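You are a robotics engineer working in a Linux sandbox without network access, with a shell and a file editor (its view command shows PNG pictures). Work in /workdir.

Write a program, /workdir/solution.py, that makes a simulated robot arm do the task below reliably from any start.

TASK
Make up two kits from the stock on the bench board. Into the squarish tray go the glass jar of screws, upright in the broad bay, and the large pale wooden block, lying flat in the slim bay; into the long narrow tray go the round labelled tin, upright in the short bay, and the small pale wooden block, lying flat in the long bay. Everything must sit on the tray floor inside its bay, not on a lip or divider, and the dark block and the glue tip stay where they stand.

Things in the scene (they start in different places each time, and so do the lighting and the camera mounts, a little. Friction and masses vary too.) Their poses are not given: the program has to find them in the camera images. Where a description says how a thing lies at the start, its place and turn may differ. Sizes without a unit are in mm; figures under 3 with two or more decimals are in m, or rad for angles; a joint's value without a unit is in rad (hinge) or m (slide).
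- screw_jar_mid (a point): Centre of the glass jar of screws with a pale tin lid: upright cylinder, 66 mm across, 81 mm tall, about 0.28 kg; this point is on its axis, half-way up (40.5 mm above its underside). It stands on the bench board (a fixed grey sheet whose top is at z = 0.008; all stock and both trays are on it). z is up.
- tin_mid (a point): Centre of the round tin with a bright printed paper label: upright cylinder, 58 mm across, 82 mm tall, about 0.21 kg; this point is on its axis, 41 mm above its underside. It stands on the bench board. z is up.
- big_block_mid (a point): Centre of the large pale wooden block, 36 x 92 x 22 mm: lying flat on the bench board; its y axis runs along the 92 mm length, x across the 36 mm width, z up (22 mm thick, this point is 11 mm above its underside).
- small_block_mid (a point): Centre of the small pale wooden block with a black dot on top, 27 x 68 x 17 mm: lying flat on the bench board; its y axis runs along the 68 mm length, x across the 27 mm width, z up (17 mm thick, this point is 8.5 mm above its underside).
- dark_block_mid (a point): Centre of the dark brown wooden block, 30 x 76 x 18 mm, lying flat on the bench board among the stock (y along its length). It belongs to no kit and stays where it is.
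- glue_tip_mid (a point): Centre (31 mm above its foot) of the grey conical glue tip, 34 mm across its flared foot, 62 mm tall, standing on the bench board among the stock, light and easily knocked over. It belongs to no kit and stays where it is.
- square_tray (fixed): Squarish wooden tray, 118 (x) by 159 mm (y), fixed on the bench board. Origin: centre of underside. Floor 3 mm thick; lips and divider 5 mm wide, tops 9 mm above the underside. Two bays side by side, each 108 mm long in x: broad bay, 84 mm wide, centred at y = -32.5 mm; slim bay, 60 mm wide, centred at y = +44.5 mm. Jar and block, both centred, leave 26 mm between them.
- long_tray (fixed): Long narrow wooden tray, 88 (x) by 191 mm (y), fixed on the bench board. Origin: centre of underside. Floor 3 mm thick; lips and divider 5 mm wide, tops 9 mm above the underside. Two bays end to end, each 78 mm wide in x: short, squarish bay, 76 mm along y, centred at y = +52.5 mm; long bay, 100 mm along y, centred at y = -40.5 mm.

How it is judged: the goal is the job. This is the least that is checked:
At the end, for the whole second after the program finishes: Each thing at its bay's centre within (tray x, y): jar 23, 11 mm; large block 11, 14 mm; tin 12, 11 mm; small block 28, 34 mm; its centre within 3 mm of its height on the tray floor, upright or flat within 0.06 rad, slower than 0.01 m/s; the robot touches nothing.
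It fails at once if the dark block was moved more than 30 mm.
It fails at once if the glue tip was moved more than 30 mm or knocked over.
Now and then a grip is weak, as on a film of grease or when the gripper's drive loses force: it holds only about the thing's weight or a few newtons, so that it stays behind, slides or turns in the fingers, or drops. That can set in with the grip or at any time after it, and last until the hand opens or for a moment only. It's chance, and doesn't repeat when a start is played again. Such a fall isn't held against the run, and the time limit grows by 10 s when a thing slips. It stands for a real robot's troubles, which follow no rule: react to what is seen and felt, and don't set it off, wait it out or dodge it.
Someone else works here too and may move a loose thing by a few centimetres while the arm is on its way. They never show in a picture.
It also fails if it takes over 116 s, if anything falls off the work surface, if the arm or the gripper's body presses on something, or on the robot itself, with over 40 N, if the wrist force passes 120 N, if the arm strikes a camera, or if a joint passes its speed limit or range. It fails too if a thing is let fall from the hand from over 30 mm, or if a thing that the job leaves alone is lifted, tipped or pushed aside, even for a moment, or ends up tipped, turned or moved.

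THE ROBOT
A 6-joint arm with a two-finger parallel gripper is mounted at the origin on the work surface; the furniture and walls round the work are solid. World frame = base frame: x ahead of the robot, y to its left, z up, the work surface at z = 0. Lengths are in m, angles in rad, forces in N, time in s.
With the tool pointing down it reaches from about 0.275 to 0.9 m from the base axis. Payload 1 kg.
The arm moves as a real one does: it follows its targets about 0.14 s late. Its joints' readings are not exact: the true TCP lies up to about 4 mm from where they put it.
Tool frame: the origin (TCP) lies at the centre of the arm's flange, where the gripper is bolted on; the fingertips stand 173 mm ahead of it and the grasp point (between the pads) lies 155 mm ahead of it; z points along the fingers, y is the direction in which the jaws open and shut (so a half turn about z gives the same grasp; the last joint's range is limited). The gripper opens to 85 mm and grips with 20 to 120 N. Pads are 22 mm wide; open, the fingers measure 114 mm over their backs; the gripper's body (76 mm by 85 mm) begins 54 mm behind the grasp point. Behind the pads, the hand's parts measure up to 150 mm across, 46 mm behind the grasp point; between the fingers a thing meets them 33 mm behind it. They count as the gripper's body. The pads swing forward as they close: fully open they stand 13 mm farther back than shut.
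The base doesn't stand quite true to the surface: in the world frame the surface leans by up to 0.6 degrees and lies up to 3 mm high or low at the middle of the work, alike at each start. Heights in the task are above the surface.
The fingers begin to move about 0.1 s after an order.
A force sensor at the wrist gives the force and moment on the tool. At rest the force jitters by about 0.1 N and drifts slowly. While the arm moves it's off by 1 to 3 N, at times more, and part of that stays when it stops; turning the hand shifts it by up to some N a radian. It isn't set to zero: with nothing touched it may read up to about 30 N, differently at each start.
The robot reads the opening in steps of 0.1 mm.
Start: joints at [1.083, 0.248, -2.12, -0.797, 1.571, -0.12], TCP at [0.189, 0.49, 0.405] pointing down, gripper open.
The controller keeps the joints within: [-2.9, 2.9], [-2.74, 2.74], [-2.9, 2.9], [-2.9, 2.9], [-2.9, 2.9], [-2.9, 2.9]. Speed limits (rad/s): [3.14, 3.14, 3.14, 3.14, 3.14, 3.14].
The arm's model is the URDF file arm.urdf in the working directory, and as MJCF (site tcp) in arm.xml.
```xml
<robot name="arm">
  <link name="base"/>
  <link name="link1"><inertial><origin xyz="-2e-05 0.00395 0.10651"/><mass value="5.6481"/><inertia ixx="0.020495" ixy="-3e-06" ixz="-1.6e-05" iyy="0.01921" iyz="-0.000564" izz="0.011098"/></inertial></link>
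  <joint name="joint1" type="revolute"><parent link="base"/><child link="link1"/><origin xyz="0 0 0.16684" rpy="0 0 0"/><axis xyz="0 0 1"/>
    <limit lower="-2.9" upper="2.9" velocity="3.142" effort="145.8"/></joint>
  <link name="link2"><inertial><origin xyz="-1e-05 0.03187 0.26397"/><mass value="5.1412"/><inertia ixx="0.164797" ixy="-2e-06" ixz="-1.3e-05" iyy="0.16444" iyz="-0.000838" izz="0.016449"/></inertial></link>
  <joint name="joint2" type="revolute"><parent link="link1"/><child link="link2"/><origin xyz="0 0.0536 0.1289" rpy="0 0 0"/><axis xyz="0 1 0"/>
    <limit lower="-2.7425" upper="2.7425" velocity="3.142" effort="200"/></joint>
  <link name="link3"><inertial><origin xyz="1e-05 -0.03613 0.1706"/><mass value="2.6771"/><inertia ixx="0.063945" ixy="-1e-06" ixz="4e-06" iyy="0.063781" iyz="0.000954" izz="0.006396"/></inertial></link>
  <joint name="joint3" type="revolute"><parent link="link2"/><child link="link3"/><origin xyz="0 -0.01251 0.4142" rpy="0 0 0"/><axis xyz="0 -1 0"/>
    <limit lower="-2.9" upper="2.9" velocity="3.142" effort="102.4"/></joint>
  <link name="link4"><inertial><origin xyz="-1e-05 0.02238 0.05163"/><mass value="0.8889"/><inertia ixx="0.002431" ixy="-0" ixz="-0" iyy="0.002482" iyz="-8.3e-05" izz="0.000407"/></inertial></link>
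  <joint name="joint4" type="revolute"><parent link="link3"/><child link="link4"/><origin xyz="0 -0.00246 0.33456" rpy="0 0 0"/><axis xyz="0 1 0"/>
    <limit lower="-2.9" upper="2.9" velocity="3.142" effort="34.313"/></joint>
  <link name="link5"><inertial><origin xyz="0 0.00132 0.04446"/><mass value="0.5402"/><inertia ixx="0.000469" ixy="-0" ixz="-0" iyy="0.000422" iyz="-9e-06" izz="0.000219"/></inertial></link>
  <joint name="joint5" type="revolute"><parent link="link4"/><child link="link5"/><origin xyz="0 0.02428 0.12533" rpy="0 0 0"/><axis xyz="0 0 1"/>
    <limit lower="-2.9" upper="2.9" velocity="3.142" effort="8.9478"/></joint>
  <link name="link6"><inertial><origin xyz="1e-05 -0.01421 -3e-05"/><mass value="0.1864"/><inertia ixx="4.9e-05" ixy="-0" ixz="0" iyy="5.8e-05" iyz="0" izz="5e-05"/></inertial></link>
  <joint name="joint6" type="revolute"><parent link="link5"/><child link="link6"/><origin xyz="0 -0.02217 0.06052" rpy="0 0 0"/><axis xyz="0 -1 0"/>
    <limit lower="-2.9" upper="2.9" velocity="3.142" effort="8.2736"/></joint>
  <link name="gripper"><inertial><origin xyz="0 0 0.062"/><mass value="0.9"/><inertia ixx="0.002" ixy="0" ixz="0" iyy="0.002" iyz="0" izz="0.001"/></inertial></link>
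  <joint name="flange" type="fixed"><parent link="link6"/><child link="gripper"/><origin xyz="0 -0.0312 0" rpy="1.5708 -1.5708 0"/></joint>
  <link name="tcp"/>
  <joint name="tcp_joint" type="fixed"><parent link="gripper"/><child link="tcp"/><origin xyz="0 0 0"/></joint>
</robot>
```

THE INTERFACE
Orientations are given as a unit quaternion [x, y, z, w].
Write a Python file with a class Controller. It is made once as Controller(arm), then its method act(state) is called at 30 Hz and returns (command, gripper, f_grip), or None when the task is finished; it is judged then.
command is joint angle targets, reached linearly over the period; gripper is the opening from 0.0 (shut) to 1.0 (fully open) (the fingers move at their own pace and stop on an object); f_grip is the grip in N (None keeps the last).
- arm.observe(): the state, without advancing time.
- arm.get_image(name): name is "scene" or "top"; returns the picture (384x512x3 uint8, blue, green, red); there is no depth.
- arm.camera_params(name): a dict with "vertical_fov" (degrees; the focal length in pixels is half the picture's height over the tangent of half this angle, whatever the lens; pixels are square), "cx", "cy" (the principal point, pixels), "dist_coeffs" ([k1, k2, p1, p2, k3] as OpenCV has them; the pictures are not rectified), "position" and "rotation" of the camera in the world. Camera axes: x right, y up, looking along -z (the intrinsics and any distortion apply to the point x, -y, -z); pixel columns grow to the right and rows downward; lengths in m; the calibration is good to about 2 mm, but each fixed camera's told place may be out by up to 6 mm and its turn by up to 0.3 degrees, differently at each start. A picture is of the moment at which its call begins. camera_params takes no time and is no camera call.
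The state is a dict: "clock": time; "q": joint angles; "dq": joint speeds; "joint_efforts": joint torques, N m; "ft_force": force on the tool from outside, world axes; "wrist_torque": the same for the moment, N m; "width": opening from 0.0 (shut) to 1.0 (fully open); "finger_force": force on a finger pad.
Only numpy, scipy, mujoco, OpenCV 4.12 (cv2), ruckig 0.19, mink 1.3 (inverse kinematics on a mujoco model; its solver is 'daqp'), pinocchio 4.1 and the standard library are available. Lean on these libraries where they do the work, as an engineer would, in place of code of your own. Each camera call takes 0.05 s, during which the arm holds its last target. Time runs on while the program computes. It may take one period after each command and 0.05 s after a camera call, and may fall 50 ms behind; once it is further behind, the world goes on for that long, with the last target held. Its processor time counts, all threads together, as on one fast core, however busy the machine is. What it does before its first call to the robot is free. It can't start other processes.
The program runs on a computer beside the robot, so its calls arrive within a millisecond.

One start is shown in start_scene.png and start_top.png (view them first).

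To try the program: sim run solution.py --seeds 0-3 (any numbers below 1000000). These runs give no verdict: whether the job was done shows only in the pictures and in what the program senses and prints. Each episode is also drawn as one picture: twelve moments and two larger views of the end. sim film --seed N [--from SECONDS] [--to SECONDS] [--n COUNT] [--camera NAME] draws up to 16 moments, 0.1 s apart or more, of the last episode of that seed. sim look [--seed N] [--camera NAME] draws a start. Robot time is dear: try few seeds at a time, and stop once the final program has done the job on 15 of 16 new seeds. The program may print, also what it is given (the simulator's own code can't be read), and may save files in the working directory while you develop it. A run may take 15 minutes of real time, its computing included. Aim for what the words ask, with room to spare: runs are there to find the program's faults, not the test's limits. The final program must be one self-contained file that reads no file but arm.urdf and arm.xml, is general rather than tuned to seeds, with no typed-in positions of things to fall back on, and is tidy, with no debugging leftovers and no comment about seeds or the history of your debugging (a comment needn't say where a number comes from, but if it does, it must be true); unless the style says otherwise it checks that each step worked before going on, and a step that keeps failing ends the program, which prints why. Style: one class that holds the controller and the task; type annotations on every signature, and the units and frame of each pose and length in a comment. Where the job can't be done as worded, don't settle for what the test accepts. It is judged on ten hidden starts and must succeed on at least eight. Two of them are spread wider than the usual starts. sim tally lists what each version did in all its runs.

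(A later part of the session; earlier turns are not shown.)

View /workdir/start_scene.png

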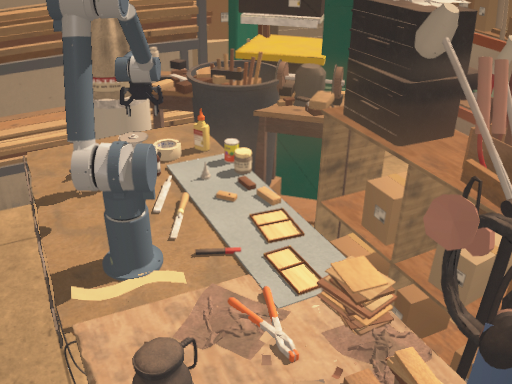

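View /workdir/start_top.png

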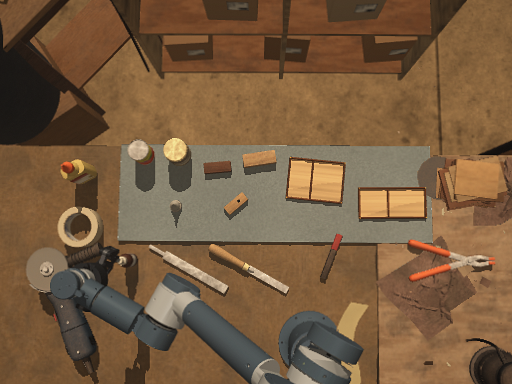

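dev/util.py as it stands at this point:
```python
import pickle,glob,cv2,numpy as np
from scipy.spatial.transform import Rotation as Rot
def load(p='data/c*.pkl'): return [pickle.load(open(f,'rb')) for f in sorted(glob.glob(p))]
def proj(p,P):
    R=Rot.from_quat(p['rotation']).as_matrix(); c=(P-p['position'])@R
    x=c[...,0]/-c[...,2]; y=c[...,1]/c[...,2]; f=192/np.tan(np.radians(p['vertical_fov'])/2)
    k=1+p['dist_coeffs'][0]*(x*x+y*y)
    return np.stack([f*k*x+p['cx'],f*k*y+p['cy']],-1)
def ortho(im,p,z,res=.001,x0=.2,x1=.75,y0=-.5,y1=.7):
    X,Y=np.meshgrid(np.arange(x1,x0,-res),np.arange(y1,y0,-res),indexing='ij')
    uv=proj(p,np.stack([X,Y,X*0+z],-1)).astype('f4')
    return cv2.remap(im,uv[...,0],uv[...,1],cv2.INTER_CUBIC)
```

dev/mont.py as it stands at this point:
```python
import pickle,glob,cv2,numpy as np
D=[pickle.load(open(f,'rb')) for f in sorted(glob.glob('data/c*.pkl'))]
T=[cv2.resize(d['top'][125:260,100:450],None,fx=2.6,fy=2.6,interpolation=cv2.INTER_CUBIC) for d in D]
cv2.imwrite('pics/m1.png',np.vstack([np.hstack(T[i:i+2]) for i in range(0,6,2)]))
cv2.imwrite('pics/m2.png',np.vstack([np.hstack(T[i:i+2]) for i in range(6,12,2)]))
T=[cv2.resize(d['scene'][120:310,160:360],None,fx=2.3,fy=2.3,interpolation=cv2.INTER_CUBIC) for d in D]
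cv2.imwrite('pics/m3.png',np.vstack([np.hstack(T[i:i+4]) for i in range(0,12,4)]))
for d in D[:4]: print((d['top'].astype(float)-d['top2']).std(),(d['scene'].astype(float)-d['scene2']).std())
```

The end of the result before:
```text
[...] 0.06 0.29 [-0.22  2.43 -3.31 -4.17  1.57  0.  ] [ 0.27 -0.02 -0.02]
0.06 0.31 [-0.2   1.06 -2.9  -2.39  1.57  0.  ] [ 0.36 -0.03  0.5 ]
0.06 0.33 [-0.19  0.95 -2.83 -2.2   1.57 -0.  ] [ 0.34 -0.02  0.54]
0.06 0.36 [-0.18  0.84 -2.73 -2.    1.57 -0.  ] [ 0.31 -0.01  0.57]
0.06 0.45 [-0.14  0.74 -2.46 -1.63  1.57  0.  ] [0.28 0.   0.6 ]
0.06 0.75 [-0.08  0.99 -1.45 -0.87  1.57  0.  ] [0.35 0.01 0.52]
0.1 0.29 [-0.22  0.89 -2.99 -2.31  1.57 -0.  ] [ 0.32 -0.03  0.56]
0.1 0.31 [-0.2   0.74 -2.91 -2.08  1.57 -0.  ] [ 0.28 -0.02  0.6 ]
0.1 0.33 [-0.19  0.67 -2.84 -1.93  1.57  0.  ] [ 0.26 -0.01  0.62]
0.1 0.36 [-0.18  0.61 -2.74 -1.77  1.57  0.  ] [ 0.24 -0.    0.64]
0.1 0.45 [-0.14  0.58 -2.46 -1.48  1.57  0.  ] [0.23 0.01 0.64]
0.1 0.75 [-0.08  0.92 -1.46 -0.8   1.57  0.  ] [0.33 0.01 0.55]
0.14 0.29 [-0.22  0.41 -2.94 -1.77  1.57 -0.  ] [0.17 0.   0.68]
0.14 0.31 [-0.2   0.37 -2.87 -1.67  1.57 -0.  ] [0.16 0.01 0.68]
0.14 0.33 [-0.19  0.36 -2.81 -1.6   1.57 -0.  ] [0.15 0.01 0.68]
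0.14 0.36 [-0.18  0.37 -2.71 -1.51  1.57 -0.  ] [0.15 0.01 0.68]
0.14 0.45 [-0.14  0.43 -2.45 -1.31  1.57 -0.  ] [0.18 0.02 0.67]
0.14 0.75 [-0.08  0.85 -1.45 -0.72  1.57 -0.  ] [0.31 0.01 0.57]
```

```bash
cd /workdir; cat > solution.py <<'E'
"""Make up two kits: put the jar, the tin and the two pale blocks into their tray bays.

The robot first calibrates itself: the top camera against the round cap on its own wrist, the
height of the board by touch. Then it repeats "look, move one thing" until a look shows every
thing in its bay, so a slip or a displaced thing is simply dealt with in the next round.

Conventions, unless a comment says otherwise:
  lengths in m, angles in rad, forces in N, times in s; positions in the world (base) frame
  height     distance above the top of the board
  pose       (x, y, yaw) of a thing or tray; yaw is the direction of its own x axis
  hand pose  (x, y, z, jaw) of the grasp point with the fingers pointing down; jaw is the
             direction in which the jaws open
"""
from __future__ import annotations

from collections.abc import Callable, Generator, Iterable
from itertools import product
from types import SimpleNamespace as Record
from typing import Any

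import cv2
import mink
import mujoco
import numpy as np
import ruckig
from scipy import ndimage, optimize
from scipy.spatial.transform import Rotation

Array = np.ndarray
type Steps[T] = Generator[None, None, T]  # yields once per control period, then returns a T

PERIOD = 1 / 30
BOARD_Z = 0.008  # nominal world z of the board's top
SEARCH_AREA = np.array([[0.20, -0.50], [0.70, 0.70]])  # world xy corners of the area searched

# size: (x, y) in the thing's own frame; tall: its height; grip: height of the fingertips above
# its underside when held; lift: least height at which it is carried (a thing that slides out
# of the fingers is then clear of them before it lands); colour: of its top, see _colour.
THINGS = {
    "jar": Record(size=(0.066, 0.066), tall=0.081, round=True, grip=0.053, lift=0.038,
                  colour=(0.26, 0.14, -0.05)),
    "tin": Record(size=(0.058, 0.058), tall=0.082, round=True, grip=0.054, lift=0.038,
                  colour=(0.26, -0.03, -0.04)),
    "big block": Record(size=(0.036, 0.092), tall=0.022, round=False, grip=0.0095, lift=0.026,
                        colour=(-0.05, 0.55, 0.20)),
    "small block": Record(size=(0.027, 0.068), tall=0.017, round=False, grip=0.007, lift=0.026,
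                          colour=(-0.12, 0.64, 0.24)),
    "dark block": Record(size=(0.030, 0.076), tall=0.018, round=False, colour=(-0.72, 0.73, 0.43)),
    "glue tip": Record(size=(0.034, 0.034), tall=0.062, round=True, colour=(-0.55, 0.14, 0.05)),
}
TRAYS = {"square tray": (0.118, 0.159), "long tray": (0.088, 0.191)}  # (x, y) size, tray frame
FLOOR, LIP, LIP_WIDTH = 0.003, 0.009, 0.005  # height of floor and lips, width of the lips
# In the order of work. y, size: the bay's centre and (x, y) size in the tray frame; turn: the
# thing's yaw in the tray frame.
BAYS = {
    "small block": Record(tray="long tray", y=-0.0405, size=(0.078, 0.100), turn=0.0),
    "big block": Record(tray="square tray", y=0.0445, size=(0.108, 0.060), turn=np.pi / 2),
    "tin": Record(tray="long tray", y=0.0525, size=(0.078, 0.076), turn=0.0),
    "jar": Record(tray="square tray", y=-0.0325, size=(0.108, 0.084), turn=0.0),
}

GRASP_POINT = 0.155  # ahead of the flange, along the tool's z
STROKE = 0.085  # full opening of the jaws
GRIP_FORCE = 50.0
CAP_BEHIND, CAP_RADIUS = 0.245, 0.0255  # wrist cap: on the tool axis, behind the grasp point
MIN_RADIUS = 0.325  # nearest to the base axis that the hand works at board level
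TRAVEL_HEIGHT = 0.130  # of the grasp point: the fingertips clear the tallest thing
GOOD_GAP, LEAST_GAP = 0.012, 0.003  # sideways gap from the hand to other things

PIXEL = 0.002  # size of a pixel of a rectified view
MIN_SCORE = 0.45  # least match score (at most 1) that counts as found
MAX_TRIES = 5  # picks of one thing before giving up


class Controller:
    """The kitting task as a generator that advances by one control period per call of act."""

    def __init__(self, arm: Any) -> None:
        self.arm = arm
        model = mujoco.MjModel.from_xml_path("arm.xml")
        self.commanded = mink.Configuration(model)
        self.measured = mink.Configuration(model)
        self.ik_task = mink.FrameTask("tcp", "site", 1.0, 1.0, lm_damping=1e-6)
        self.ik_limits = [mink.ConfigurationLimit(model)]

        self.state: dict[str, Any] = {}
        self.target = np.zeros(4)  # commanded hand pose
        self.lookout = np.zeros(4)  # hand pose that leaves the whole board in view
        self.opening = STROKE  # commanded distance between the pads

        self.cameras: dict[str, Record] = {}
        self.plane = np.array([BOARD_Z, 0.0, 0.0])  # board top: world z = plane @ (1, x, y)
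        self.board = SEARCH_AREA  # world xy corners of the board
        self.board_colour = np.ones(3)
        self.colours = {name: np.array(thing.colour) for name, thing in THINGS.items()}
        self.trays: dict[str, Array] = {}  # poses
        self.poses: dict[str, Array] = {}  # poses of the things at the last look
        self.side_view = np.zeros(0)  # the scene camera's picture at the last look
        self.seated: set[str] = set()  # things felt to land on the floor of their bay
        self.steps = self._run()

    def act(self, state: dict[str, Any]) -> tuple[Array, float, float] | None:
        """Return joint targets, opening (0 to 1) and grip force, or None when finished."""
        self.state = state
        try:
            next(self.steps)
        except StopIteration:
            return None
        return self.commanded.q, self.opening / STROKE, GRIP_FORCE

    # ---------------------------------------------------------------- task

    def _run(self) -> Steps[None]:
        """The whole job; a step that keeps failing raises RuntimeError, which ends it."""
        self.commanded.update(self.state["q"])
        self.target = self._hand_pose()
        self.lookout = self.target.copy()
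        self.cameras = {name: self._camera(name) for name in ("top", "scene")}
        tries = dict.fromkeys(BAYS, 0)
        try:
            yield from self._calibrate()
            while True:
                yield from self._look()
                todo = [name for name in BAYS if not self._in_bay(name)]
                if not todo:
                    self._say("done: both kits are made up")
                    return
                job = self._next_job(todo)
                tries[job.name] += 1
                if tries[job.name] > MAX_TRIES:
                    raise RuntimeError(f"the {job.name} is not in its bay after {MAX_TRIES} tries")
                yield from self._transfer(job)
        except RuntimeError as error:
            self._say(f"giving up: {error}")

    def _say(self, text: str) -> None:
        print(f"{self.state['clock']:5.1f} s  {text}")

    def _calibrate(self) -> Steps[None]:
        """Correct the top camera and measure the board's plane, at the stock and both trays."""
        picture = self._picture("top")
        self._survey(picture)
        self._find_things(picture)
        sightings, touches = [], []
        for spot in [None, *sorted((self._bay_pose(name)[:2] for name in ("small block", "jar")),
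                                   key=lambda xy: -xy[1])]:
            height = 0.0 if spot is None else FLOOR
            if spot is None:
                spot = self._free_spot(np.mean(list(self.poses.values()), axis=0)[:2])
            jaw = self._reachable_jaw(spot, np.pi / 2, -np.pi / 2)
            # Nearer the base than 0.46 the elbow hides the cap from the camera.
            station = spot * max(1.0, 0.46 / np.linalg.norm(spot))
            self.opening = 0.0
            yield from self._travel(station, jaw)
            yield from self._settle()
            sightings += self._sight_cap()
            yield from self._move(self._hand_at(spot, TRAVEL_HEIGHT, jaw))
            base = self._board_z(spot) + height + self._tip_reach(0.0)
            z = yield from self._touch_down(base, 0.010, 0.012)
            if z is None or abs(z - base) > 0.010:
                raise RuntimeError("the board is not at the height expected")
            touches.append([*spot, z - height - self._tip_reach(0.0)])
            self._fit_plane(np.array(touches))
            yield from self._rise()
        if len(sightings) < 2:
            raise RuntimeError("the top camera cannot see the wrist cap to calibrate on")
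        self._fit_camera(sightings)
        self._survey(picture)

    def _look(self) -> Steps[None]:
        """Clear the view and find all things afresh."""
        yield from self._rise()
        yield from self._move(self.lookout, speed=0.7)
        for _ in range(3):
            yield from self._wait(0.3)
            self.side_view = self._picture("scene")
            missing = self._find_things(self._picture("top"))
            if not missing:
                return
        raise RuntimeError(f"cannot find the {' and the '.join(missing)} standing on the board")

    def _transfer(self, job: Record) -> Steps[None]:
        """One try at moving a thing; the next look shows what has come of it."""
        self.seated.discard(job.name)
        trouble = yield from self._pick(job)
        trouble = trouble or (yield from self._carry(job))
        trouble = trouble or (yield from self._set_down(job))
        self._say(f"{job.name}: {trouble or 'set down'}")

    def _pick(self, job: Record) -> Steps[str | None]:
        """Grip the thing. Returns what went wrong, if anything."""
        thing, xy, jaw = THINGS[job.name], job.pick[:2], job.pick[2]
        self.opening = job.opening
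        yield from self._travel(xy, jaw)
        rest = self._rest_height(self.poses[job.name])
        above = rest + thing.tall + 0.015 + self._tip_reach(job.opening)
        for height in (TRAVEL_HEIGHT, min(above, TRAVEL_HEIGHT)):
            if (yield from self._move(self._hand_at(xy, height, jaw), 0.15, guard=10.0)):
                return "the hand met something on the way down"
            yield from self._settle(0.002)
            moved = self._moved_things(xy)
            if moved:
                return f"not gripped, as the {moved[0]} has moved"
        grasp = self._hand_at(xy, rest + self._hold_height(job.name), jaw)
        if (yield from self._move(grasp, 0.05, guard=8.0)):
            return "the fingers met something on the way down"
        yield from self._settle()
        yield from self._set_opening(0.0)
        if not self._holds(job.name):
            trouble = f"the jaws closed to {self._width() * 1000:.0f} mm"
            yield from self._set_opening(job.opening)
            return trouble
        return None

    def _carry(self, job: Record) -> Steps[str | None]:
        """Lift the thing and carry it to above its place. Returns what went wrong, if anything."""
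        route, lift = self._route(job)
        height = lift + self._hold_height(job.name)
        path = np.array([self._hand_at(point[:2], height, point[2]) for point in route])
        yield from self._move(path[0], 0.12)
        yield from self._wait(0.25)
        if not self._holds(job.name):
            return "it stayed behind"
        yield from self._follow(path, 0.25, lambda: not self._holds(job.name))
        yield from self._settle(0.0015)
        return None if self._holds(job.name) else "it slipped out on the way"

    def _set_down(self, job: Record) -> Steps[str | None]:
        """Lower the thing until it lands and let go. Returns what went wrong, if anything."""
        xy = job.place[:2]
        level = self._board_z(xy) + self._rest_height(xy) + self._hold_height(job.name)
        z = yield from self._touch_down(level, 0.005, 0.009)
        held = self._holds(job.name)
        if not held:
            return "it slipped out on the way down"
        yield from self._set_opening(min(STROKE, THINGS[job.name].size[0] + 0.016))
        if z is None:
            return "no landing was felt"
        if z - level > (LIP - FLOOR) / 2:
            return f"it landed {(z - level) * 1000:.0f} mm high"
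        if job.into_bay:
            self.seated.add(job.name)
        return None

    def _in_bay(self, name: str) -> bool:
        """Whether the last look shows the thing on the floor of its bay, clear of the lips."""
        thing, bay, pose = THINGS[name], BAYS[name], self.poses[name]
        outline = self._to_local(self.trays[bay.tray],
                                 self._to_world(pose, self._outline(thing.size, thing.round)[0]))
        gap = np.min(np.array(bay.size) / 2 - np.abs(outline - (0.0, bay.y)))
        # With one edge on a lip a thing leans into its bay, so its top alone can look right.
        lean = 0.0 if name in self.seated else thing.tall * (LIP - FLOOR) / thing.size[0]
        return bool(gap > 0.002 + lean)

    # ---------------------------------------------------------------- planning

    def _next_job(self, todo: list[str]) -> Record:
        """Choose the next move: a thing into its bay, or else one out of another's way."""
        if "big block" in todo:  # the hand does not fit beside the jar in the square tray
            todo = [name for name in todo if name != "jar"]
        jobs = [self._plan(name, self._bay_pose(name)) for name in todo]
        for job in jobs:
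            if job.gap >= 2 * LEAST_GAP:
                return job
        for job, other in product(jobs, BAYS):
            if other == job.name:
                continue
            freed = self._plan(job.name, self._bay_pose(job.name), ignore=other)
            if freed.gap >= max(LEAST_GAP, job.gap + 0.002):
                spot = self._free_spot(self.poses[other][:2], ignore=other)
                aside = self._plan(other, np.array([*spot, self.poses[other][2]]))
                if aside.gap >= LEAST_GAP:
                    self._say(f"moving the {other} out of the way of the {job.name}")
                    aside.into_bay = False
                    return aside
        job = max(jobs, key=lambda job: job.gap)
        if job.gap < LEAST_GAP / 2:
            raise RuntimeError(f"there is no room for the hand at the {job.name}")
        return job

    def _plan(self, name: str, goal: Array, ignore: str = "") -> Record:
        """The roomiest way to bring a thing to the pose goal; pick and place are (x, y, jaw)."""
        thing, start = THINGS[name], self.poses[name]
        obstacles = self._obstacles((name, ignore))
        width = thing.size[0]

        def room(pose: Array, shift: float, turn: float, opening: float) -> tuple[float, Array]:
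            hand = np.array([*self._to_world(pose, np.array([0.0, shift])), pose[2] + turn])
            gap = self._gap(hand, self._rest_height(pose) + thing.grip, opening, obstacles)
            return gap, hand

        options = []
        release = min(STROKE, width + 0.016)
        turns = np.arange(12) * np.pi / 12 if thing.round else [0.0]
        for shift in [0.0] if thing.round else np.array([0, -0.1, 0.1, -0.2, 0.2]) * thing.size[1]:
            place_gap, place = max((room(goal, shift, turn, release) for turn in turns),
                                   key=lambda option: min(option[0], 2 * GOOD_GAP))
            for turn, play in product(turns, (0.013, 0.009, 0.006)):
                opening = min(STROKE, width + 2 * play)
                gap, pick = room(start, shift, turn, opening)
                merit = (min(gap, place_gap, GOOD_GAP) + 0.1 * min(gap, 3 * GOOD_GAP)
                         + 0.3 * (opening - width) - 0.3 * abs(shift))
                options.append(Record(name=name, merit=merit, gap=min(gap, place_gap), pick=pick,
                                      place=place.copy(), opening=opening, into_bay=True))
        job = max(options, key=lambda option: option.merit)
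        job.pick[2] = self._reachable_jaw(job.pick, job.pick[2], -np.pi / 2)
        # A block gripped off centre keeps its grasp point when it is turned end for end.
        job.place[2] = self._reachable_jaw(job.place, job.place[2], job.pick[2])
        if not thing.round:
            turn = job.place[2] - job.pick[2]
            job.place[:2] = self._to_world(np.array([*goal[:2], turn]), job.pick[:2] - start[:2])
        return job

    def _route(self, job: Record) -> tuple[Array, float]:
        """Points (x, y, jaw) of a curve from pick to place, and the height to carry at.

        The thing is carried low, round the others and away from the board's edges, so that
        little harm is done if it drops.
        """
        thing = THINGS[job.name]
        reach = max(np.hypot(*thing.size) / 2 * (not thing.round), 0.035)
        xs, ys = (np.arange(low, high, 0.005) for low, high in SEARCH_AREA.T)
        grid = np.stack(np.meshgrid(xs, ys, indexing="ij"), axis=-1)
        inside = np.minimum(grid - self.board[0], self.board[1] - grid)
        cost = 1 + 60 * np.clip(1 - inside.min(axis=-1) / 0.06, 0, None) ** 2
        cost += 1e4 * (np.linalg.norm(grid, axis=-1) < MIN_RADIUS)
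        for name, pose in self.poses.items():
            if name != job.name:
                other = THINGS[name]
                gap = self._distance(self._to_local(pose, grid), other.size, other.round) - reach
                weight = 100 if other.tall > thing.lift else 12 if name in BAYS else 30
                cost += weight * np.clip(1 - gap / 0.03, 0, 2) ** 2

        start, end = job.pick[:2], job.place[:2]
        t = np.linspace(0, 1, 60)[:, None]
        pulls = np.array(list(product(np.linspace(-0.24, 0.24, 9), repeat=2)))
        first = (start + (end - start) / 3 + pulls)[:, None, None]
        second = (end - (end - start) / 3 + pulls)[None, :, None]
        curves = ((1 - t) ** 3 * start + 3 * t * (1 - t) ** 2 * first
                  + 3 * t ** 2 * (1 - t) * second + t ** 3 * end).reshape(-1, len(t), 2)
        cells = np.clip(np.rint((curves - SEARCH_AREA[0]) / 0.005).astype(int), 0,
                        np.array(cost.shape) - 1)
        strides = np.linalg.norm(np.diff(curves, axis=1), axis=-1)
        curve = curves[np.argmin(np.sum(cost[cells[:, 1:, 0], cells[:, 1:, 1]] * strides, axis=1))]
        blend = t * t * (3 - 2 * t)
        route = np.hstack([curve, job.pick[2] + blend * (job.place[2] - job.pick[2])])

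        obstacles = self._obstacles((job.name,), walls=False)
        for lift in (thing.lift, 0.038, 0.055, 0.075):
            tall = obstacles[obstacles[:, 2] > lift - 0.012, :2]
            load = min(self._distance(self._to_local(point, tall), thing.size, thing.round)
                       .min(initial=1.0) for point in route)
            hand = min(self._gap(point, lift + thing.grip, thing.size[0], obstacles)
                       for point in route)
            if min(load, hand) > min(GOOD_GAP, job.gap):
                return route, lift
        return route, 0.100

    def _free_spot(self, near: Array, ignore: str = "") -> Array:
        """World xy of a bare part of the board, not far from the point near."""
        xs, ys = (np.arange(low + 0.055, high - 0.055, 0.01) for low, high in self.board.T)
        spots = np.array([xy for xy in product(xs, ys) if np.hypot(*xy) > MIN_RADIUS + 0.01])
        gaps = [self._distance(self._to_local(pose, spots), TRAYS[name], False) + 0.03
                for name, pose in self.trays.items()]
        for name, pose in self.poses.items():
            if name != ignore:
                thing = THINGS[name]
                gaps.append(self._distance(self._to_local(pose, spots), thing.size, thing.round)
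                            - (0.03 if thing.tall > 0.05 else 0.0))
        merit = np.minimum(np.min(gaps, axis=0), 0.11) - 0.05 * np.linalg.norm(spots - near, axis=1)
        return spots[np.argmax(merit)]

    def _obstacles(self, ignore: Iterable[str], walls: bool = True) -> Array:
        """Points (world x, world y, height) along the top edges of the things not ignored."""
        groups = []
        for name, pose in self.poses.items():
            if name not in ignore:
                thing = THINGS[name]
                edge = self._to_world(pose, self._outline(thing.size, thing.round)[0])
                groups.append(np.insert(edge, 2, self._rest_height(pose) + thing.tall, axis=1))
        if walls:  # the bench is cluttered beyond both ends of the board
            xs = np.arange(*self.board[:, 0], 0.005)
            for y in (self.board[0, 1] - 0.02, self.board[1, 1] + 0.05):
                groups.append(np.array([(x, y, 0.2) for x in xs]))
        return np.vstack(groups)

    def _gap(self, hand: Array, tips: float, opening: float, obstacles: Array) -> float:
        """Least sideways gap from the hand at (x, y, jaw), fingertips at height tips."""
        points = self._to_local(hand, obstacles[:, :2])
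        gap = 1.0
        # Boxes round the hand: start above the fingertips, size along the jaw, size across it.
        for start, along, across in ((0.0, opening + 0.029, 0.024),
                                     (0.022, opening + 0.048, 0.040),
                                     (0.038, opening + 0.066, 0.040),
                                     (0.055, min(0.150, opening + 0.090), 0.040),
                                     (0.059, 0.085, 0.076)):
            near = points[obstacles[:, 2] + 0.006 > tips + start]
            gap = self._distance(near, (along, across), False).min(initial=gap)
        return float(gap)

    def _bay_pose(self, name: str) -> Array:
        """Pose of a thing centred in its bay."""
        bay = BAYS[name]
        tray = self.trays[bay.tray]
        return np.array([*self._to_world(tray, np.array([0.0, bay.y])), tray[2] + bay.turn])

    def _rest_height(self, xy: Array) -> float:
        """Height of the surface at a world xy: a tray's floor or the board."""
        in_tray = any(self._distance(self._to_local(pose, xy[:2]), TRAYS[name], False) < 0
                      for name, pose in self.trays.items())
        return FLOOR if in_tray else 0.0

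    def _hold_height(self, name: str) -> float:
        """How far the grasp point is above the underside of a thing that is held."""
        return THINGS[name].grip + self._tip_reach(THINGS[name].size[0])

    @staticmethod
    def _tip_reach(opening: float) -> float:
        """How far the fingertips stand ahead of the grasp point; they swing on an arc."""
        return float(np.sqrt(0.0575 ** 2 - (opening / 2 - 0.0057) ** 2) - 0.0392)

    @staticmethod
    def _reachable_jaw(xy: Array, jaw: float, near: float) -> float:
        """Of the jaw directions a half turn apart, the closest to near that joint 6 allows."""
        options = jaw + np.pi * np.arange(-4, 5)
        joint6 = np.arctan2(xy[1], xy[0]) - 0.15 - np.pi / 2 - options
        options = options[np.abs(joint6) < 2.6]
        return float(options[np.argmin(np.abs(options - near))])

    # ---------------------------------------------------------------- plane geometry

    @staticmethod
    def _to_world(pose: Array, points: Array) -> Array:
        """World xy of points given in the frame of pose."""
        cos, sin = np.cos(pose[2]), np.sin(pose[2])
        return points @ np.array([[cos, sin], [-sin, cos]]) + pose[:2]

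    @staticmethod
    def _to_local(pose: Array, points: Array) -> Array:
        """World xy points in the frame of pose."""
        cos, sin = np.cos(pose[2]), np.sin(pose[2])
        return (points - pose[:2]) @ np.array([[cos, -sin], [sin, cos]])

    @staticmethod
    def _distance(points: Array, size: tuple[float, float], disc: bool) -> Array:
        """Signed distance of points from a disc or rectangle centred on their origin."""
        if disc:
            return np.linalg.norm(points, axis=-1) - size[0] / 2
        excess = np.abs(points) - np.array(size) / 2
        return np.linalg.norm(np.maximum(excess, 0), axis=-1) + np.minimum(excess.max(axis=-1), 0)

    @staticmethod
    def _outline(size: tuple[float, float], disc: bool) -> tuple[Array, Array]:
        """Points round a centred disc or rectangle, and the direction of the normal at each."""
        if disc:
            angles = np.linspace(0, 2 * np.pi, 72, endpoint=False)
            return size[0] / 2 * np.column_stack([np.cos(angles), np.sin(angles)]), angles
        x, y = np.array(size) / 2
        xs, ys = (np.linspace(-half, half, int(2 * half / PIXEL) + 1) for half in (x, y))
        rows = [*product((-x, x), ys, (0.0,)), *product(xs, (-y, y), (np.pi / 2,))]
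        return np.array(rows)[:, :2], np.array(rows)[:, 2]

    def _board_z(self, xy: Array) -> float:
        """World z of the board's top at a world xy."""
        return float(self.plane @ (1.0, xy[0], xy[1]))

    def _hand_at(self, xy: Array, height: float, jaw: float) -> Array:
        """Hand pose with the grasp point at a height over a world xy."""
        return np.array([xy[0], xy[1], self._board_z(xy) + height, jaw])

    def _fit_plane(self, touches: Array) -> None:
        """Fit the board's plane to world points; a slope they leave open stays near level."""
        rows = np.vstack([np.insert(touches[:, :2], 0, 1.0, axis=1), [[0, 0.08, 0], [0, 0, 0.08]]])
        self.plane = np.linalg.lstsq(rows, [*touches[:, 2], 0.0, 0.0], rcond=None)[0]

    # ---------------------------------------------------------------- cameras

    def _camera(self, name: str) -> Record:
        """A camera in OpenCV's terms: camera point = rotation @ (world point - position)."""
        told = self.arm.camera_params(name)
        focal = 192 / np.tan(np.radians(told["vertical_fov"]) / 2)
        return Record(
            matrix=np.array([[focal, 0, told["cx"]], [0, focal, told["cy"]], [0, 0, 1]]),
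            distortion=np.array(told["dist_coeffs"], float),
            position=np.array(told["position"], float),
            rotation=np.diag([1, -1, -1]) @ Rotation.from_quat(told["rotation"]).as_matrix().T)

    def _picture(self, name: str) -> Array:
        return self.arm.get_image(name).astype(np.float32)

    @staticmethod
    def _project(camera: Record, points: Array) -> Array:
        """Pixels (column, row) of world points."""
        local = (points - camera.position) @ camera.rotation.T
        return cv2.projectPoints(local, np.zeros(3), np.zeros(3), camera.matrix,
                                 camera.distortion)[0].reshape(-1, 2)

    def _rectify(self, picture: Array, area: Array, height: float) -> Array:
        """The top picture redrawn on the plane at a height: rows along world x, columns along y."""
        camera = self.cameras["top"]
        corner = np.array([*area[0], self._board_z(area[0]) + height])
        homography = camera.rotation @ np.column_stack([
            PIXEL * np.array([0, 1, self.plane[2]]), PIXEL * np.array([1, 0, self.plane[1]]),
            corner - camera.position])
        rows, columns = np.rint((area[1] - area[0]) / PIXEL).astype(int)
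        maps = cv2.initUndistortRectifyMap(camera.matrix, camera.distortion,
                                           np.linalg.inv(homography), np.eye(3),
                                           (int(columns), int(rows)), cv2.CV_32FC1)
        return cv2.remap(picture, *maps, cv2.INTER_CUBIC, borderMode=cv2.BORDER_REPLICATE)

    def _sight_cap(self) -> list[tuple[Array, Array]]:
        """The wrist cap's world position by the joints and its pixel in the top camera, if seen."""
        self.measured.update(self.state["q"])
        flange = self.measured.get_transform_frame_to_world("tcp", "site")
        cap = flange.apply(np.array([0.0, 0.0, GRASP_POINT - CAP_BEHIND]))
        area = cap[:2] + np.array([[-0.05], [0.05]])
        height = cap[2] - self._board_z(cap)
        view = self._rectify(self._picture("top"), area, height)
        colour = self._colour(view)
        blue = np.clip(-colour[..., 1] / 0.2, 0, 1)
        size = (2 * CAP_RADIUS, 2 * CAP_RADIUS)
        pose, score = self._match(view, area, blue, size, True, [0.0])
        if score < MIN_SCORE:
            return []
        seen = np.array([[*pose[:2], self._board_z(pose) + height]])
        return [(cap, self._project(self.cameras["top"], seen)[0])]

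    def _fit_camera(self, sightings: list[tuple[Array, Array]]) -> None:
        """Shift and turn the top camera as little as will explain the sightings of the cap."""
        told = self.cameras["top"]
        points, pixels = (np.array(column) for column in zip(*sightings))

        def corrected(change: Array) -> Record:
            return Record(matrix=told.matrix, distortion=told.distortion,
                          position=told.position + change[:3],
                          rotation=Rotation.from_rotvec(change[3:]).as_matrix() @ told.rotation)

        def misfit(change: Array) -> Array:  # in units of the likely error of each term
            error = self._project(corrected(change), points) - pixels
            return np.concatenate([error.ravel() / 0.3, change[:3] / 0.004, change[3:] / 0.003])

        self.cameras["top"] = corrected(optimize.least_squares(misfit, np.zeros(6)).x)

    # ---------------------------------------------------------------- finding things

    def _survey(self, picture: Array) -> None:
        """Find the board, the largest grey patch in reach, and the empty trays on it."""
        view = self._rectify(picture, SEARCH_AREA, 0.0)
        saturation = cv2.cvtColor(np.clip(view, 0, 255).astype(np.uint8), cv2.COLOR_BGR2HSV)[..., 1]
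        grey = cv2.threshold(saturation, 0, 1, cv2.THRESH_BINARY_INV | cv2.THRESH_OTSU)[1]
        labels, _ = ndimage.label(cv2.morphologyEx(grey, cv2.MORPH_OPEN, np.ones((9, 9))))
        patch = labels == 1 + np.argmax(np.bincount(labels.ravel(), minlength=2)[1:])
        self.board_colour = np.median(view[patch], axis=0)
        spans = [np.flatnonzero(count > 0.3 * np.percentile(count[count > 0], 90))[[0, -1]]
                 for count in (patch.sum(axis=1), patch.sum(axis=0))]
        self.board = SEARCH_AREA[0] + PIXEL * np.array(spans).T

        area = self.board + np.array([[-0.04], [0.04]])
        view = self._rectify(picture, area, LIP)
        brightness = np.log(np.maximum(view[..., 1], 8))
        lips = np.minimum(cv2.morphologyEx(brightness, cv2.MORPH_BLACKHAT, np.ones((7, 7))), 1.2)
        lips = cv2.GaussianBlur(lips, (0, 0), 0.8)
        for name, size in TRAYS.items():
            points = self._outline(tuple(np.array(size) - LIP_WIDTH), False)[0]
            upper = next(bay for bay in BAYS.values() if bay.tray == name and bay.y > 0)
            divider = upper.y - (upper.size[1] + LIP_WIDTH) / 2
            xs = np.arange(-size[0] / 2 + LIP_WIDTH, size[0] / 2 - LIP_WIDTH, PIXEL)
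            points = np.vstack([points, list(product(xs, [divider]))])
            pose, score = self._search(
                lips, area, np.arange(0, 2 * np.pi, np.pi / 48),
                lambda yaw: self._stamp(points, yaw, np.ones(len(points))))
            pose = self._refine(lambda p: self._sample(lips, area, self._to_world(p, points)).mean(),
                                pose, True)
            if score < MIN_SCORE:
                raise RuntimeError(f"cannot find the {name}")
            self.trays[name] = pose

    def _find_things(self, picture: Array) -> list[str]:
        """Update the poses of the things from a top picture; returns the names of those not found."""
        area = self.board + np.array([[-0.04], [0.04]])
        first = not self.poses
        covered = np.zeros(picture.shape[:2], np.float32)  # pixels already accounted for
        missing = []
        for name, thing in THINGS.items():
            if name == "glue tip":  # seen from above, its outline is that of its foot
                height = 0.008
                for tray, pose in self.trays.items():
                    self._cover(covered, pose, TRAYS[tray], False, LIP)
            else:
                height = thing.tall
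            view = self._rectify(picture, area, height)
            colour = self._colour(view)
            spread = (0.4, 0.15, 0.15) if name == "glue tip" else (0.22, 0.2, 0.12)
            likeness = np.exp(-0.5 * np.sum(((colour - self.colours[name]) / spread) ** 2, axis=-1))
            likeness -= 2 * self._rectify(covered, area, height)
            yaws = [0.0] if thing.round else np.arange(0, np.pi, np.pi / 24)
            pose, score = self._match(view, area, likeness, thing.size, thing.round, yaws)
            if score < MIN_SCORE:
                missing.append(name)
                continue
            self._cover(covered, pose, thing.size, thing.round, thing.tall)
            # The top of a thing in a tray is higher than assumed, which moves it in the picture.
            camera = self.cameras["top"].position
            pose[:2] += (camera[:2] - pose[:2]) * self._rest_height(pose) / camera[2]
            self.poses[name] = pose
        return missing

    def _cover(self, mask: Array, pose: Array, size: tuple[float, float], disc: bool,
               tall: float) -> None:
        """Mark in a mask of the top picture the pixels that a thing covers."""
        corners = self._prism(pose, size, disc, tall)
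        hull = cv2.convexHull(np.rint(self._project(self.cameras["top"], corners)).astype(np.int32))
        cv2.fillConvexPoly(mask, hull, 1.0)

    def _prism(self, pose: Array, size: tuple[float, float], disc: bool, tall: float) -> Array:
        """World points round the foot and the top of a thing."""
        edge = self._to_world(pose, self._outline(size, disc)[0])
        return np.vstack([np.insert(edge, 2, self._board_z(pose) + z, axis=1) for z in (0.0, tall)])

    def _colour(self, view: Array) -> Array:
        """Log brightness, log red/blue and log red/green, each relative to the board's."""
        blue, green, red = np.moveaxis(np.log(np.maximum(view, 8) / self.board_colour), -1, 0)
        return np.stack([(blue + green + red) / 3, red - blue, red - green], axis=-1)

    def _match(self, view: Array, area: Array, likeness: Array, size: tuple[float, float],
               disc: bool, yaws: Iterable[float]) -> tuple[Array, float]:
        """Pose and score of the best fit of a shape, by the edges round it and likeness inside."""
        along_x = cv2.Scharr(view, cv2.CV_32F, 0, 1, scale=1 / 32)
        along_y = cv2.Scharr(view, cv2.CV_32F, 1, 0, scale=1 / 32)
        # An edge's direction is kept as a doubled angle, so that its sign does not matter.
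        edges = np.stack([np.sum(along_x ** 2 - along_y ** 2, axis=-1),
                          np.sum(2 * along_x * along_y, axis=-1)], axis=-1)
        energy = np.sum(along_x ** 2 + along_y ** 2, axis=-1, keepdims=True)
        points, normals = self._outline(size, disc)
        inner = np.vstack([points * scale for scale in (0.25, 0.5, 0.75)])

        def directions(yaw: float) -> Array:
            return np.column_stack([np.cos(2 * (normals + yaw)), np.sin(2 * (normals + yaw))])

        def template(yaw: float) -> Array:
            weights = np.zeros((len(points) + len(inner), 3))
            weights[:len(points), :2] = 0.6 * directions(yaw) / len(points)
            weights[len(points):, 2] = 0.4 / len(inner)
            return self._stamp(np.vstack([points, inner]), yaw, weights * len(weights))

        features = np.dstack([edges / (energy + 150), likeness]).astype(np.float32)
        pose, _ = self._search(features, area, yaws, template)
        strength = edges / np.sqrt(energy + 1e-6)

        def support(field: Array, trial: Array) -> float:
            sampled = self._sample(field, area, self._to_world(trial, points))
            return np.mean(np.sum(sampled * directions(trial[2]), axis=1))

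        pose = self._refine(lambda trial: support(strength, trial), pose, not disc)
        inside = self._sample(features[..., 2], area, self._to_world(pose, inner)).mean()
        return pose, float(0.6 * support(features[..., :2], pose) + 0.4 * inside)

    def _stamp(self, points: Array, yaw: float, weights: Array) -> Array:
        """Template that averages weights times an image at points, turned by yaw about its centre."""
        cells = self._to_world(np.array([0.0, 0.0, yaw]), points) / PIXEL
        cells = np.rint(cells).astype(int)
        half = np.abs(cells).max(axis=0)
        stamp = np.zeros((*(2 * half + 1), *weights.shape[1:]), np.float32)
        np.add.at(stamp, tuple((cells + half).T), weights / len(points))
        return stamp

    @staticmethod
    def _search(features: Array, area: Array, yaws: Iterable[float],
                template: Callable[[float], Array]) -> tuple[Array, float]:
        """Pose and score of the best correlation of a rectified image with a turning template."""
        best = (np.zeros(3), -np.inf)
        for yaw in yaws:
            stamp = template(yaw)
            _, score, _, (column, row) = cv2.minMaxLoc(
                cv2.matchTemplate(features, stamp, cv2.TM_CCORR))
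            if score > best[1]:
                cell = np.array([row, column]) + np.array(stamp.shape[:2]) // 2
                best = (np.array([*(area[0] + PIXEL * cell), yaw]), score)
        return best

    @staticmethod
    def _sample(image: Array, area: Array, points: Array) -> Array:
        """A rectified image's values at world xy points."""
        cells = ((points - area[0]) / PIXEL).astype(np.float32)
        return cv2.remap(np.ascontiguousarray(image), cells[None, :, 1], cells[None, :, 0],
                         cv2.INTER_LINEAR)[0]

    @staticmethod
    def _refine(score: Callable[[Array], float], pose: Array, turn: bool) -> Array:
        """The pose near a given one with the highest score."""
        steps = np.diag([PIXEL, PIXEL, 0.03 * turn])
        fit = optimize.minimize(lambda step: -score(pose + steps @ step), np.zeros(3),
                                method="Nelder-Mead",
                                options={"initial_simplex": np.vstack([np.eye(3), -np.ones(3)]) / 2,
                                         "xatol": 0.05, "fatol": np.inf})
        return pose + steps @ fit.x

    def _moved_things(self, near: Array) -> list[str]:
        """Things round a world xy that the scene camera shows displaced since the last look."""
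        pictures = [cv2.GaussianBlur(picture, (0, 0), 0.7) + 4
                    for picture in (self.side_view, self._picture("scene"))]
        # Chromaticity, unlike brightness, changes little in the shadow of the arm.
        before, now = (picture / picture.sum(axis=-1, keepdims=True) for picture in pictures)
        changed = np.abs(pictures[1] - pictures[0]).max(axis=-1) > 20
        arm = ndimage.binary_dilation(changed & (pictures[1].max(axis=-1) < 85))
        moved = []
        for name, pose in self.poses.items():
            thing = THINGS[name]
            if np.linalg.norm(pose[:2] - near) > 0.16:
                continue
            mask = np.zeros(arm.shape, np.uint8)
            pixels = self._project(self.cameras["scene"],
                                   self._prism(pose, thing.size, thing.round, thing.tall))
            cv2.fillConvexPoly(mask, cv2.convexHull(np.rint(pixels).astype(np.int32)), 1)
            rows, columns = np.nonzero(cv2.dilate(mask, np.ones((5, 5))))
            shifts = np.array(list(product(range(-9, 10), range(-16, 17))))
            there = (np.clip(rows + shifts[:, :1], 0, arm.shape[0] - 1),
                     np.clip(columns + shifts[:, 1:], 0, arm.shape[1] - 1))
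            visible = ~arm[there]
            misfit = np.linalg.norm(now[there] - before[rows, columns], axis=-1)
            misfit = np.sum(misfit * visible, axis=1) / np.maximum(visible.sum(axis=1), 1)
            misfit[visible.mean(axis=1) < 0.4] = np.nan
            unmoved = np.abs(shifts).max(axis=1) <= 1
            if np.isnan(misfit[unmoved]).all():
                continue
            if np.nanmin(misfit) < 0.7 * np.nanmin(misfit[unmoved]):
                moved.append(name)
        return moved

    # ---------------------------------------------------------------- motion

    def _hand_pose(self) -> Array:
        """Hand pose by the joint readings."""
        self.measured.update(self.state["q"])
        flange = self.measured.get_transform_frame_to_world("tcp", "site")
        jaw = flange.rotation().as_matrix()[:, 1]
        return np.array([*flange.apply(np.array([0.0, 0.0, GRASP_POINT])),
                         np.arctan2(jaw[1], jaw[0])])

    def _width(self) -> float:
        """Measured distance between the pads."""
        return self.state["width"] * STROKE

    def _holds(self, name: str) -> bool:
        return abs(self._width() - THINGS[name].size[0]) < 0.004

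    def _command(self, hand: Array) -> None:
        """Make a hand pose, close to the last one, the target for this period."""
        self.target = np.array(hand)
        cos, sin = np.cos(hand[3]), np.sin(hand[3])
        rotation = mink.SO3.from_matrix(np.array([[-sin, cos, 0], [cos, sin, 0], [0, 0, -1.0]]))
        flange = hand[:3] + (0.0, 0.0, GRASP_POINT)
        self.ik_task.set_target(mink.SE3.from_rotation_and_translation(rotation, flange))
        for _ in range(2):
            step = mink.solve_ik(self.commanded, [self.ik_task], 1.0, "daqp", 1e-9,
                                 limits=self.ik_limits)
            self.commanded.integrate_inplace(step, 1.0)

    @staticmethod
    def _profile(start: Array, goal: Array, speed: Array, acceleration: Array,
                 velocity: Array | None = None) -> list[Array]:
        """Jerk-limited straight motion in any coordinates, one point per period, ending at rest."""
        request = ruckig.InputParameter(len(start))
        request.current_position, request.target_position = list(start), list(goal)
        if velocity is not None:
            request.current_velocity = list(velocity)
        request.max_velocity, request.max_acceleration = list(speed), list(acceleration)
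        request.max_jerk = list(8 * np.array(acceleration))
        request.synchronization = ruckig.Synchronization.Phase
        motion = ruckig.Trajectory(len(start))
        ruckig.Ruckig(len(start)).calculate(request, motion)
        return [np.array(motion.at_time(min(time, motion.duration))[0])
                for time in np.arange(PERIOD, motion.duration + PERIOD, PERIOD)]

    def _move(self, goal: Array, speed: float = 0.5, guard: float = np.inf) -> Steps[bool]:
        """Move to a hand pose on an arc round the base. True if an upward force over guard stops it."""
        start, end = (np.array([np.hypot(x, y), np.arctan2(y, x), z, jaw])
                      for x, y, z, jaw in (self.target, goal))
        points = self._profile(start, end, np.array([speed, 2 * speed, speed, 1.2]),
                               np.array([1.2, 2.5, 1.2, 4.0]))
        if np.isfinite(guard):  # the arm lags, so contact may come after the last command
            points += [end] * 5
        forces = []
        for radius, azimuth, z, jaw in points:
            forces.append(self.state["ft_force"][2])
            if forces[-1] - np.median(forces[-12:]) > guard:
                self._command(np.array([*self.target[:2], self._hand_pose()[2], self.target[3]]))
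                yield
                return True
            self._command(np.array([radius * np.cos(azimuth), radius * np.sin(azimuth), z, jaw]))
            yield
        return False

    def _follow(self, path: Array, speed: float, halt: Callable[[], bool]) -> Steps[None]:
        """Move along a path of hand poses; brake along it as soon as halt() is true."""
        strides = np.linalg.norm(np.diff(path, axis=0) * (1, 1, 1, 0.15), axis=1)
        along = np.concatenate([[0.0], np.cumsum(strides + 1e-9)])
        points = np.ravel(self._profile(along[:1], along[-1:], np.array([speed]), np.array([0.6])))
        braking = 1.0
        clock = 0.0  # counts points of the profile
        while clock < len(points) and braking > 0:
            if braking < 1 or halt():
                braking -= 0.2
            clock += max(braking, 0.0)
            distance = np.interp(clock, np.arange(len(points) + 1), [0.0, *points])
            self._command(np.array([np.interp(distance, along, column) for column in path.T]))
            yield

    def _rise(self) -> Steps[None]:
        """Go straight up to travel height, if below it."""
        goal = self._hand_at(self.target[:2], TRAVEL_HEIGHT, self.target[3])
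        if goal[2] > self.target[2]:
            yield from self._move(goal, 0.3)

    def _travel(self, xy: Array, jaw: float) -> Steps[None]:
        """Go to travel height over a world xy."""
        yield from self._rise()
        yield from self._move(self._hand_at(xy, TRAVEL_HEIGHT, jaw), 0.6)

    def _touch_down(self, level: float, above: float, below: float) -> Steps[float | None]:
        """Descend to a contact expected near world z level; returns the grasp point's z there."""
        x, y, _, jaw = self.target
        for z, speed, guard in ((level + 0.04, 0.2, 10.0), (level + above, 0.04, 4.0),
                                (level - below, 0.012, 3.0)):
            if z < self.target[2] and (yield from self._move(np.array([x, y, z, jaw]), speed, guard)):
                yield from self._wait(0.15)
                return float(self._hand_pose()[2])
        return None

    def _set_opening(self, opening: float) -> Steps[None]:
        """Open or close the jaws and wait until they have stopped."""
        self.opening = opening
        yield from self._wait(0.25)
        widths = []
        while len(widths) < 45 and (len(widths) < 4 or np.ptp(widths[-4:]) > 0.0004):
            widths.append(self._width())
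            yield

    def _settle(self, tolerance: float = 0.001) -> Steps[None]:
        """Wait, for a second at most, until the hand has caught up with its target."""
        for _ in range(30):
            if np.linalg.norm((self._hand_pose() - self.target)[:3]) < tolerance:
                return
            yield

    @staticmethod
    def _wait(seconds: float) -> Steps[None]:
        for _ in range(round(seconds / PERIOD)):
            yield
E
cat > dev/off.py <<'E'
import sys,time; sys.path[:0]=['dev','.']
from util import *
import solution as S
np.set_printoptions(precision=3,suppress=True,linewidth=220)
class Arm:
    def __init__(s,d): s.d=d
    def camera_params(s,n): return s.d[n+'_p']
    def get_image(s,n): return s.d[n]
def mk(d):
    c=S.Controller(Arm(d)); c.cameras={n:c._camera(n) for n in('top','scene')}; c.state={'clock':0}
    m=c._match; c.sc=[]
    def mm(*a):
        r=m(*a); c.sc.append(r[1]); return r
    c._match=mm
    return c
def draw(c,im,k=2.6,routes=()):
    o=cv2.resize(im,None,fx=k,fy=k,interpolation=cv2.INTER_CUBIC)
    def dots(P,z,col):
        for u in c._project(c.cameras['top'],np.insert(P,2,[c._board_z(p)+z for p in P],axis=1)): cv2.circle(o,tuple(np.rint((u+.5)*k-.5).astype(int)),0,col)
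    for (n,p),col in zip([(n,c.poses.get(n)) for n in S.THINGS],[(255,0,0),(0,0,255),(255,0,255),(0,160,0),(255,255,0),(0,255,0)]):
        if p is None: continue
        t=S.THINGS[n]; dots(c._to_world(p,c._outline(t.size,t.round)[0]),(t.tall if n!='glue tip' else .008)+c._rest_height(p),col)
    for n,b in S.BAYS.items():
        p=c._bay_pose(n); p[2]-=b.turn; dots(c._to_world(p,c._outline(b.size,False)[0]),.009,(255,0,0))
    dots(c._outline(c.board[1]-c.board[0],False)[0]+c.board.mean(0),0,(0,255,0))
    for r in routes: dots(r[:,:2],0,(0,0,0))
    return o[int(125*k):int(260*k),int(100*k):int(450*k)]
if __name__=='__main__':
  T=[]
  for d in load():
    c=mk(d); t=time.process_time(); im=c._picture('top'); c._survey(im); t1=time.process_time(); miss=c._find_things(im); t2=time.process_time()
    print(miss,np.array(c.sc),c.board.ravel(),round(t1-t,2),round(t2-t1,2))
    todo=list(S.BAYS); R=[]; P=dict(c.poses); sp=c._free_spot(np.mean(list(c.poses.values()), axis=0)[:2]); R.append(sp+c._outline((.01,.01),True)[0])
    while todo:
        t=time.process_time(); j=c._next_job(todo); r,l=c._route(j); R.append(r); print('   ',j.name,round(j.gap,3),j.pick,j.place,round(j.opening,3),l,round(time.process_time()-t,2))
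        if j.into_bay: c.poses[j.name]=c._bay_pose(j.name); todo.remove(j.name)
        else: c.poses[j.name]=j.place
    c.poses=P; T.append(draw(c,d['top'],routes=R))
  cv2.imwrite('pics/m1.png',np.vstack([np.hstack(T[i:i+2]) for i in range(0,12,2)]))
E
python dev/off.py
```

View /workdir/pics/m1.png

```text
[] [0.752 0.748 0.798 0.759 0.799 0.62 ] [ 0.278 -0.354  0.554  0.542] 0.34 1.5
    small block 0.014 [ 0.504  0.264 -2.638] [ 0.463 -0.028 -3.321] 0.053 0.038 0.13
    big block 0.051 [ 0.454  0.196 -2.713] [ 0.399 -0.189 -1.737] 0.062 0.026 0.09
    tin 0.043 [ 0.519  0.376 -3.142] [ 0.479  0.063 -3.321] 0.084 0.038 0.08
    jar 0.064 [ 0.351  0.282 -3.142] [ 0.387 -0.265 -3.308] 0.085 0.038 0.08
[] [0.778 0.804 0.768 0.738 0.638 0.595] [ 0.27  -0.346  0.542  0.546] 0.3 1.25
    small block 0.027 [ 0.477  0.15  -1.197] [ 0.468 -0.264 -0.037] 0.053 0.026 0.11
    big block 0.019 [ 0.369  0.221 -2.259] [ 0.444  0.032 -1.393] 0.062 0.026 0.09
    tin 0.043 [ 0.416  0.367 -2.356] [ 0.472 -0.171 -3.179] 0.084 0.038 0.08
    jar 0.079 [ 0.511  0.476 -3.142] [ 0.458 -0.044 -2.964] 0.085 0.038 0.07
[] [0.806 0.727 0.758 0.75  0.827 0.654] [ 0.278 -0.342  0.552  0.54 ] 0.28 1.22
    small block 0.03 [ 0.379  0.354 -0.728] [0.422 0.036 0.087] 0.053 0.038 0.11
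    big block 0.068 [ 0.464  0.273 -0.711] [ 0.434 -0.125 -1.77 ] 0.062 0.038 0.11
    tin 0.039 [ 0.393  0.467 -2.356] [ 0.414  0.129 -3.055] 0.084 0.038 0.09
    jar 0.056 [ 0.521  0.473 -3.142] [ 0.418 -0.201 -3.341] 0.085 0.038 0.08
[] [0.784 0.717 0.673 0.781 0.725 0.755] [ 0.274 -0.348  0.548  0.534] 0.29 1.31
    big block 0.047 [ 0.412 -0.272 -0.14 ] [ 0.461  0.03  -1.536] 0.062 0.026 0.1
    small block 0.021 [ 0.476  0.253 -2.371] [ 0.433 -0.278 -3.276] 0.053 0.026 0.1
    tin 0.059 [ 0.481  0.483 -3.142] [ 0.446 -0.185 -3.276] 0.084 0.038 0.09
    jar 0.046 [ 0.513  0.371 -2.618] [ 0.464 -0.047 -3.107] 0.085 0.038 0.08
[] [0.636 0.69  0.718 0.728 0.751 0.687] [ 0.268 -0.352  0.542  0.538] 0.3 1.33
    big block 0.013 [ 0.408  0.221 -1.463] [ 0.471 -0.164 -1.743] 0.062 0.026 0.1
    tin 0.068 [ 0.448  0.478 -3.142] [ 0.477  0.11  -3.278] 0.084 0.038 0.1
    jar 0.063 [ 0.477  0.299 -3.142] [ 0.449 -0.238 -3.314] 0.085 0.038 0.08
Traceback (most recent call last):
  File "/workdir/dev/off.py", line 35, in <module>
    t=time.process_time(); j=c._next_job(todo); r,l=c._route(j); R.append(r); print('   ',j.name,round(j.gap,3),j.pick,j.place,round(j.opening,3),l,round(time.process_time()-t,2))
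                             ~~~~~~~~~~~^^^^^^
  File "/workdir/solution.py", line 278, in _next_job
    raise RuntimeError(f"there is no room for the hand at the {job.name}")
RuntimeError: there is no room for the hand at the small block
```

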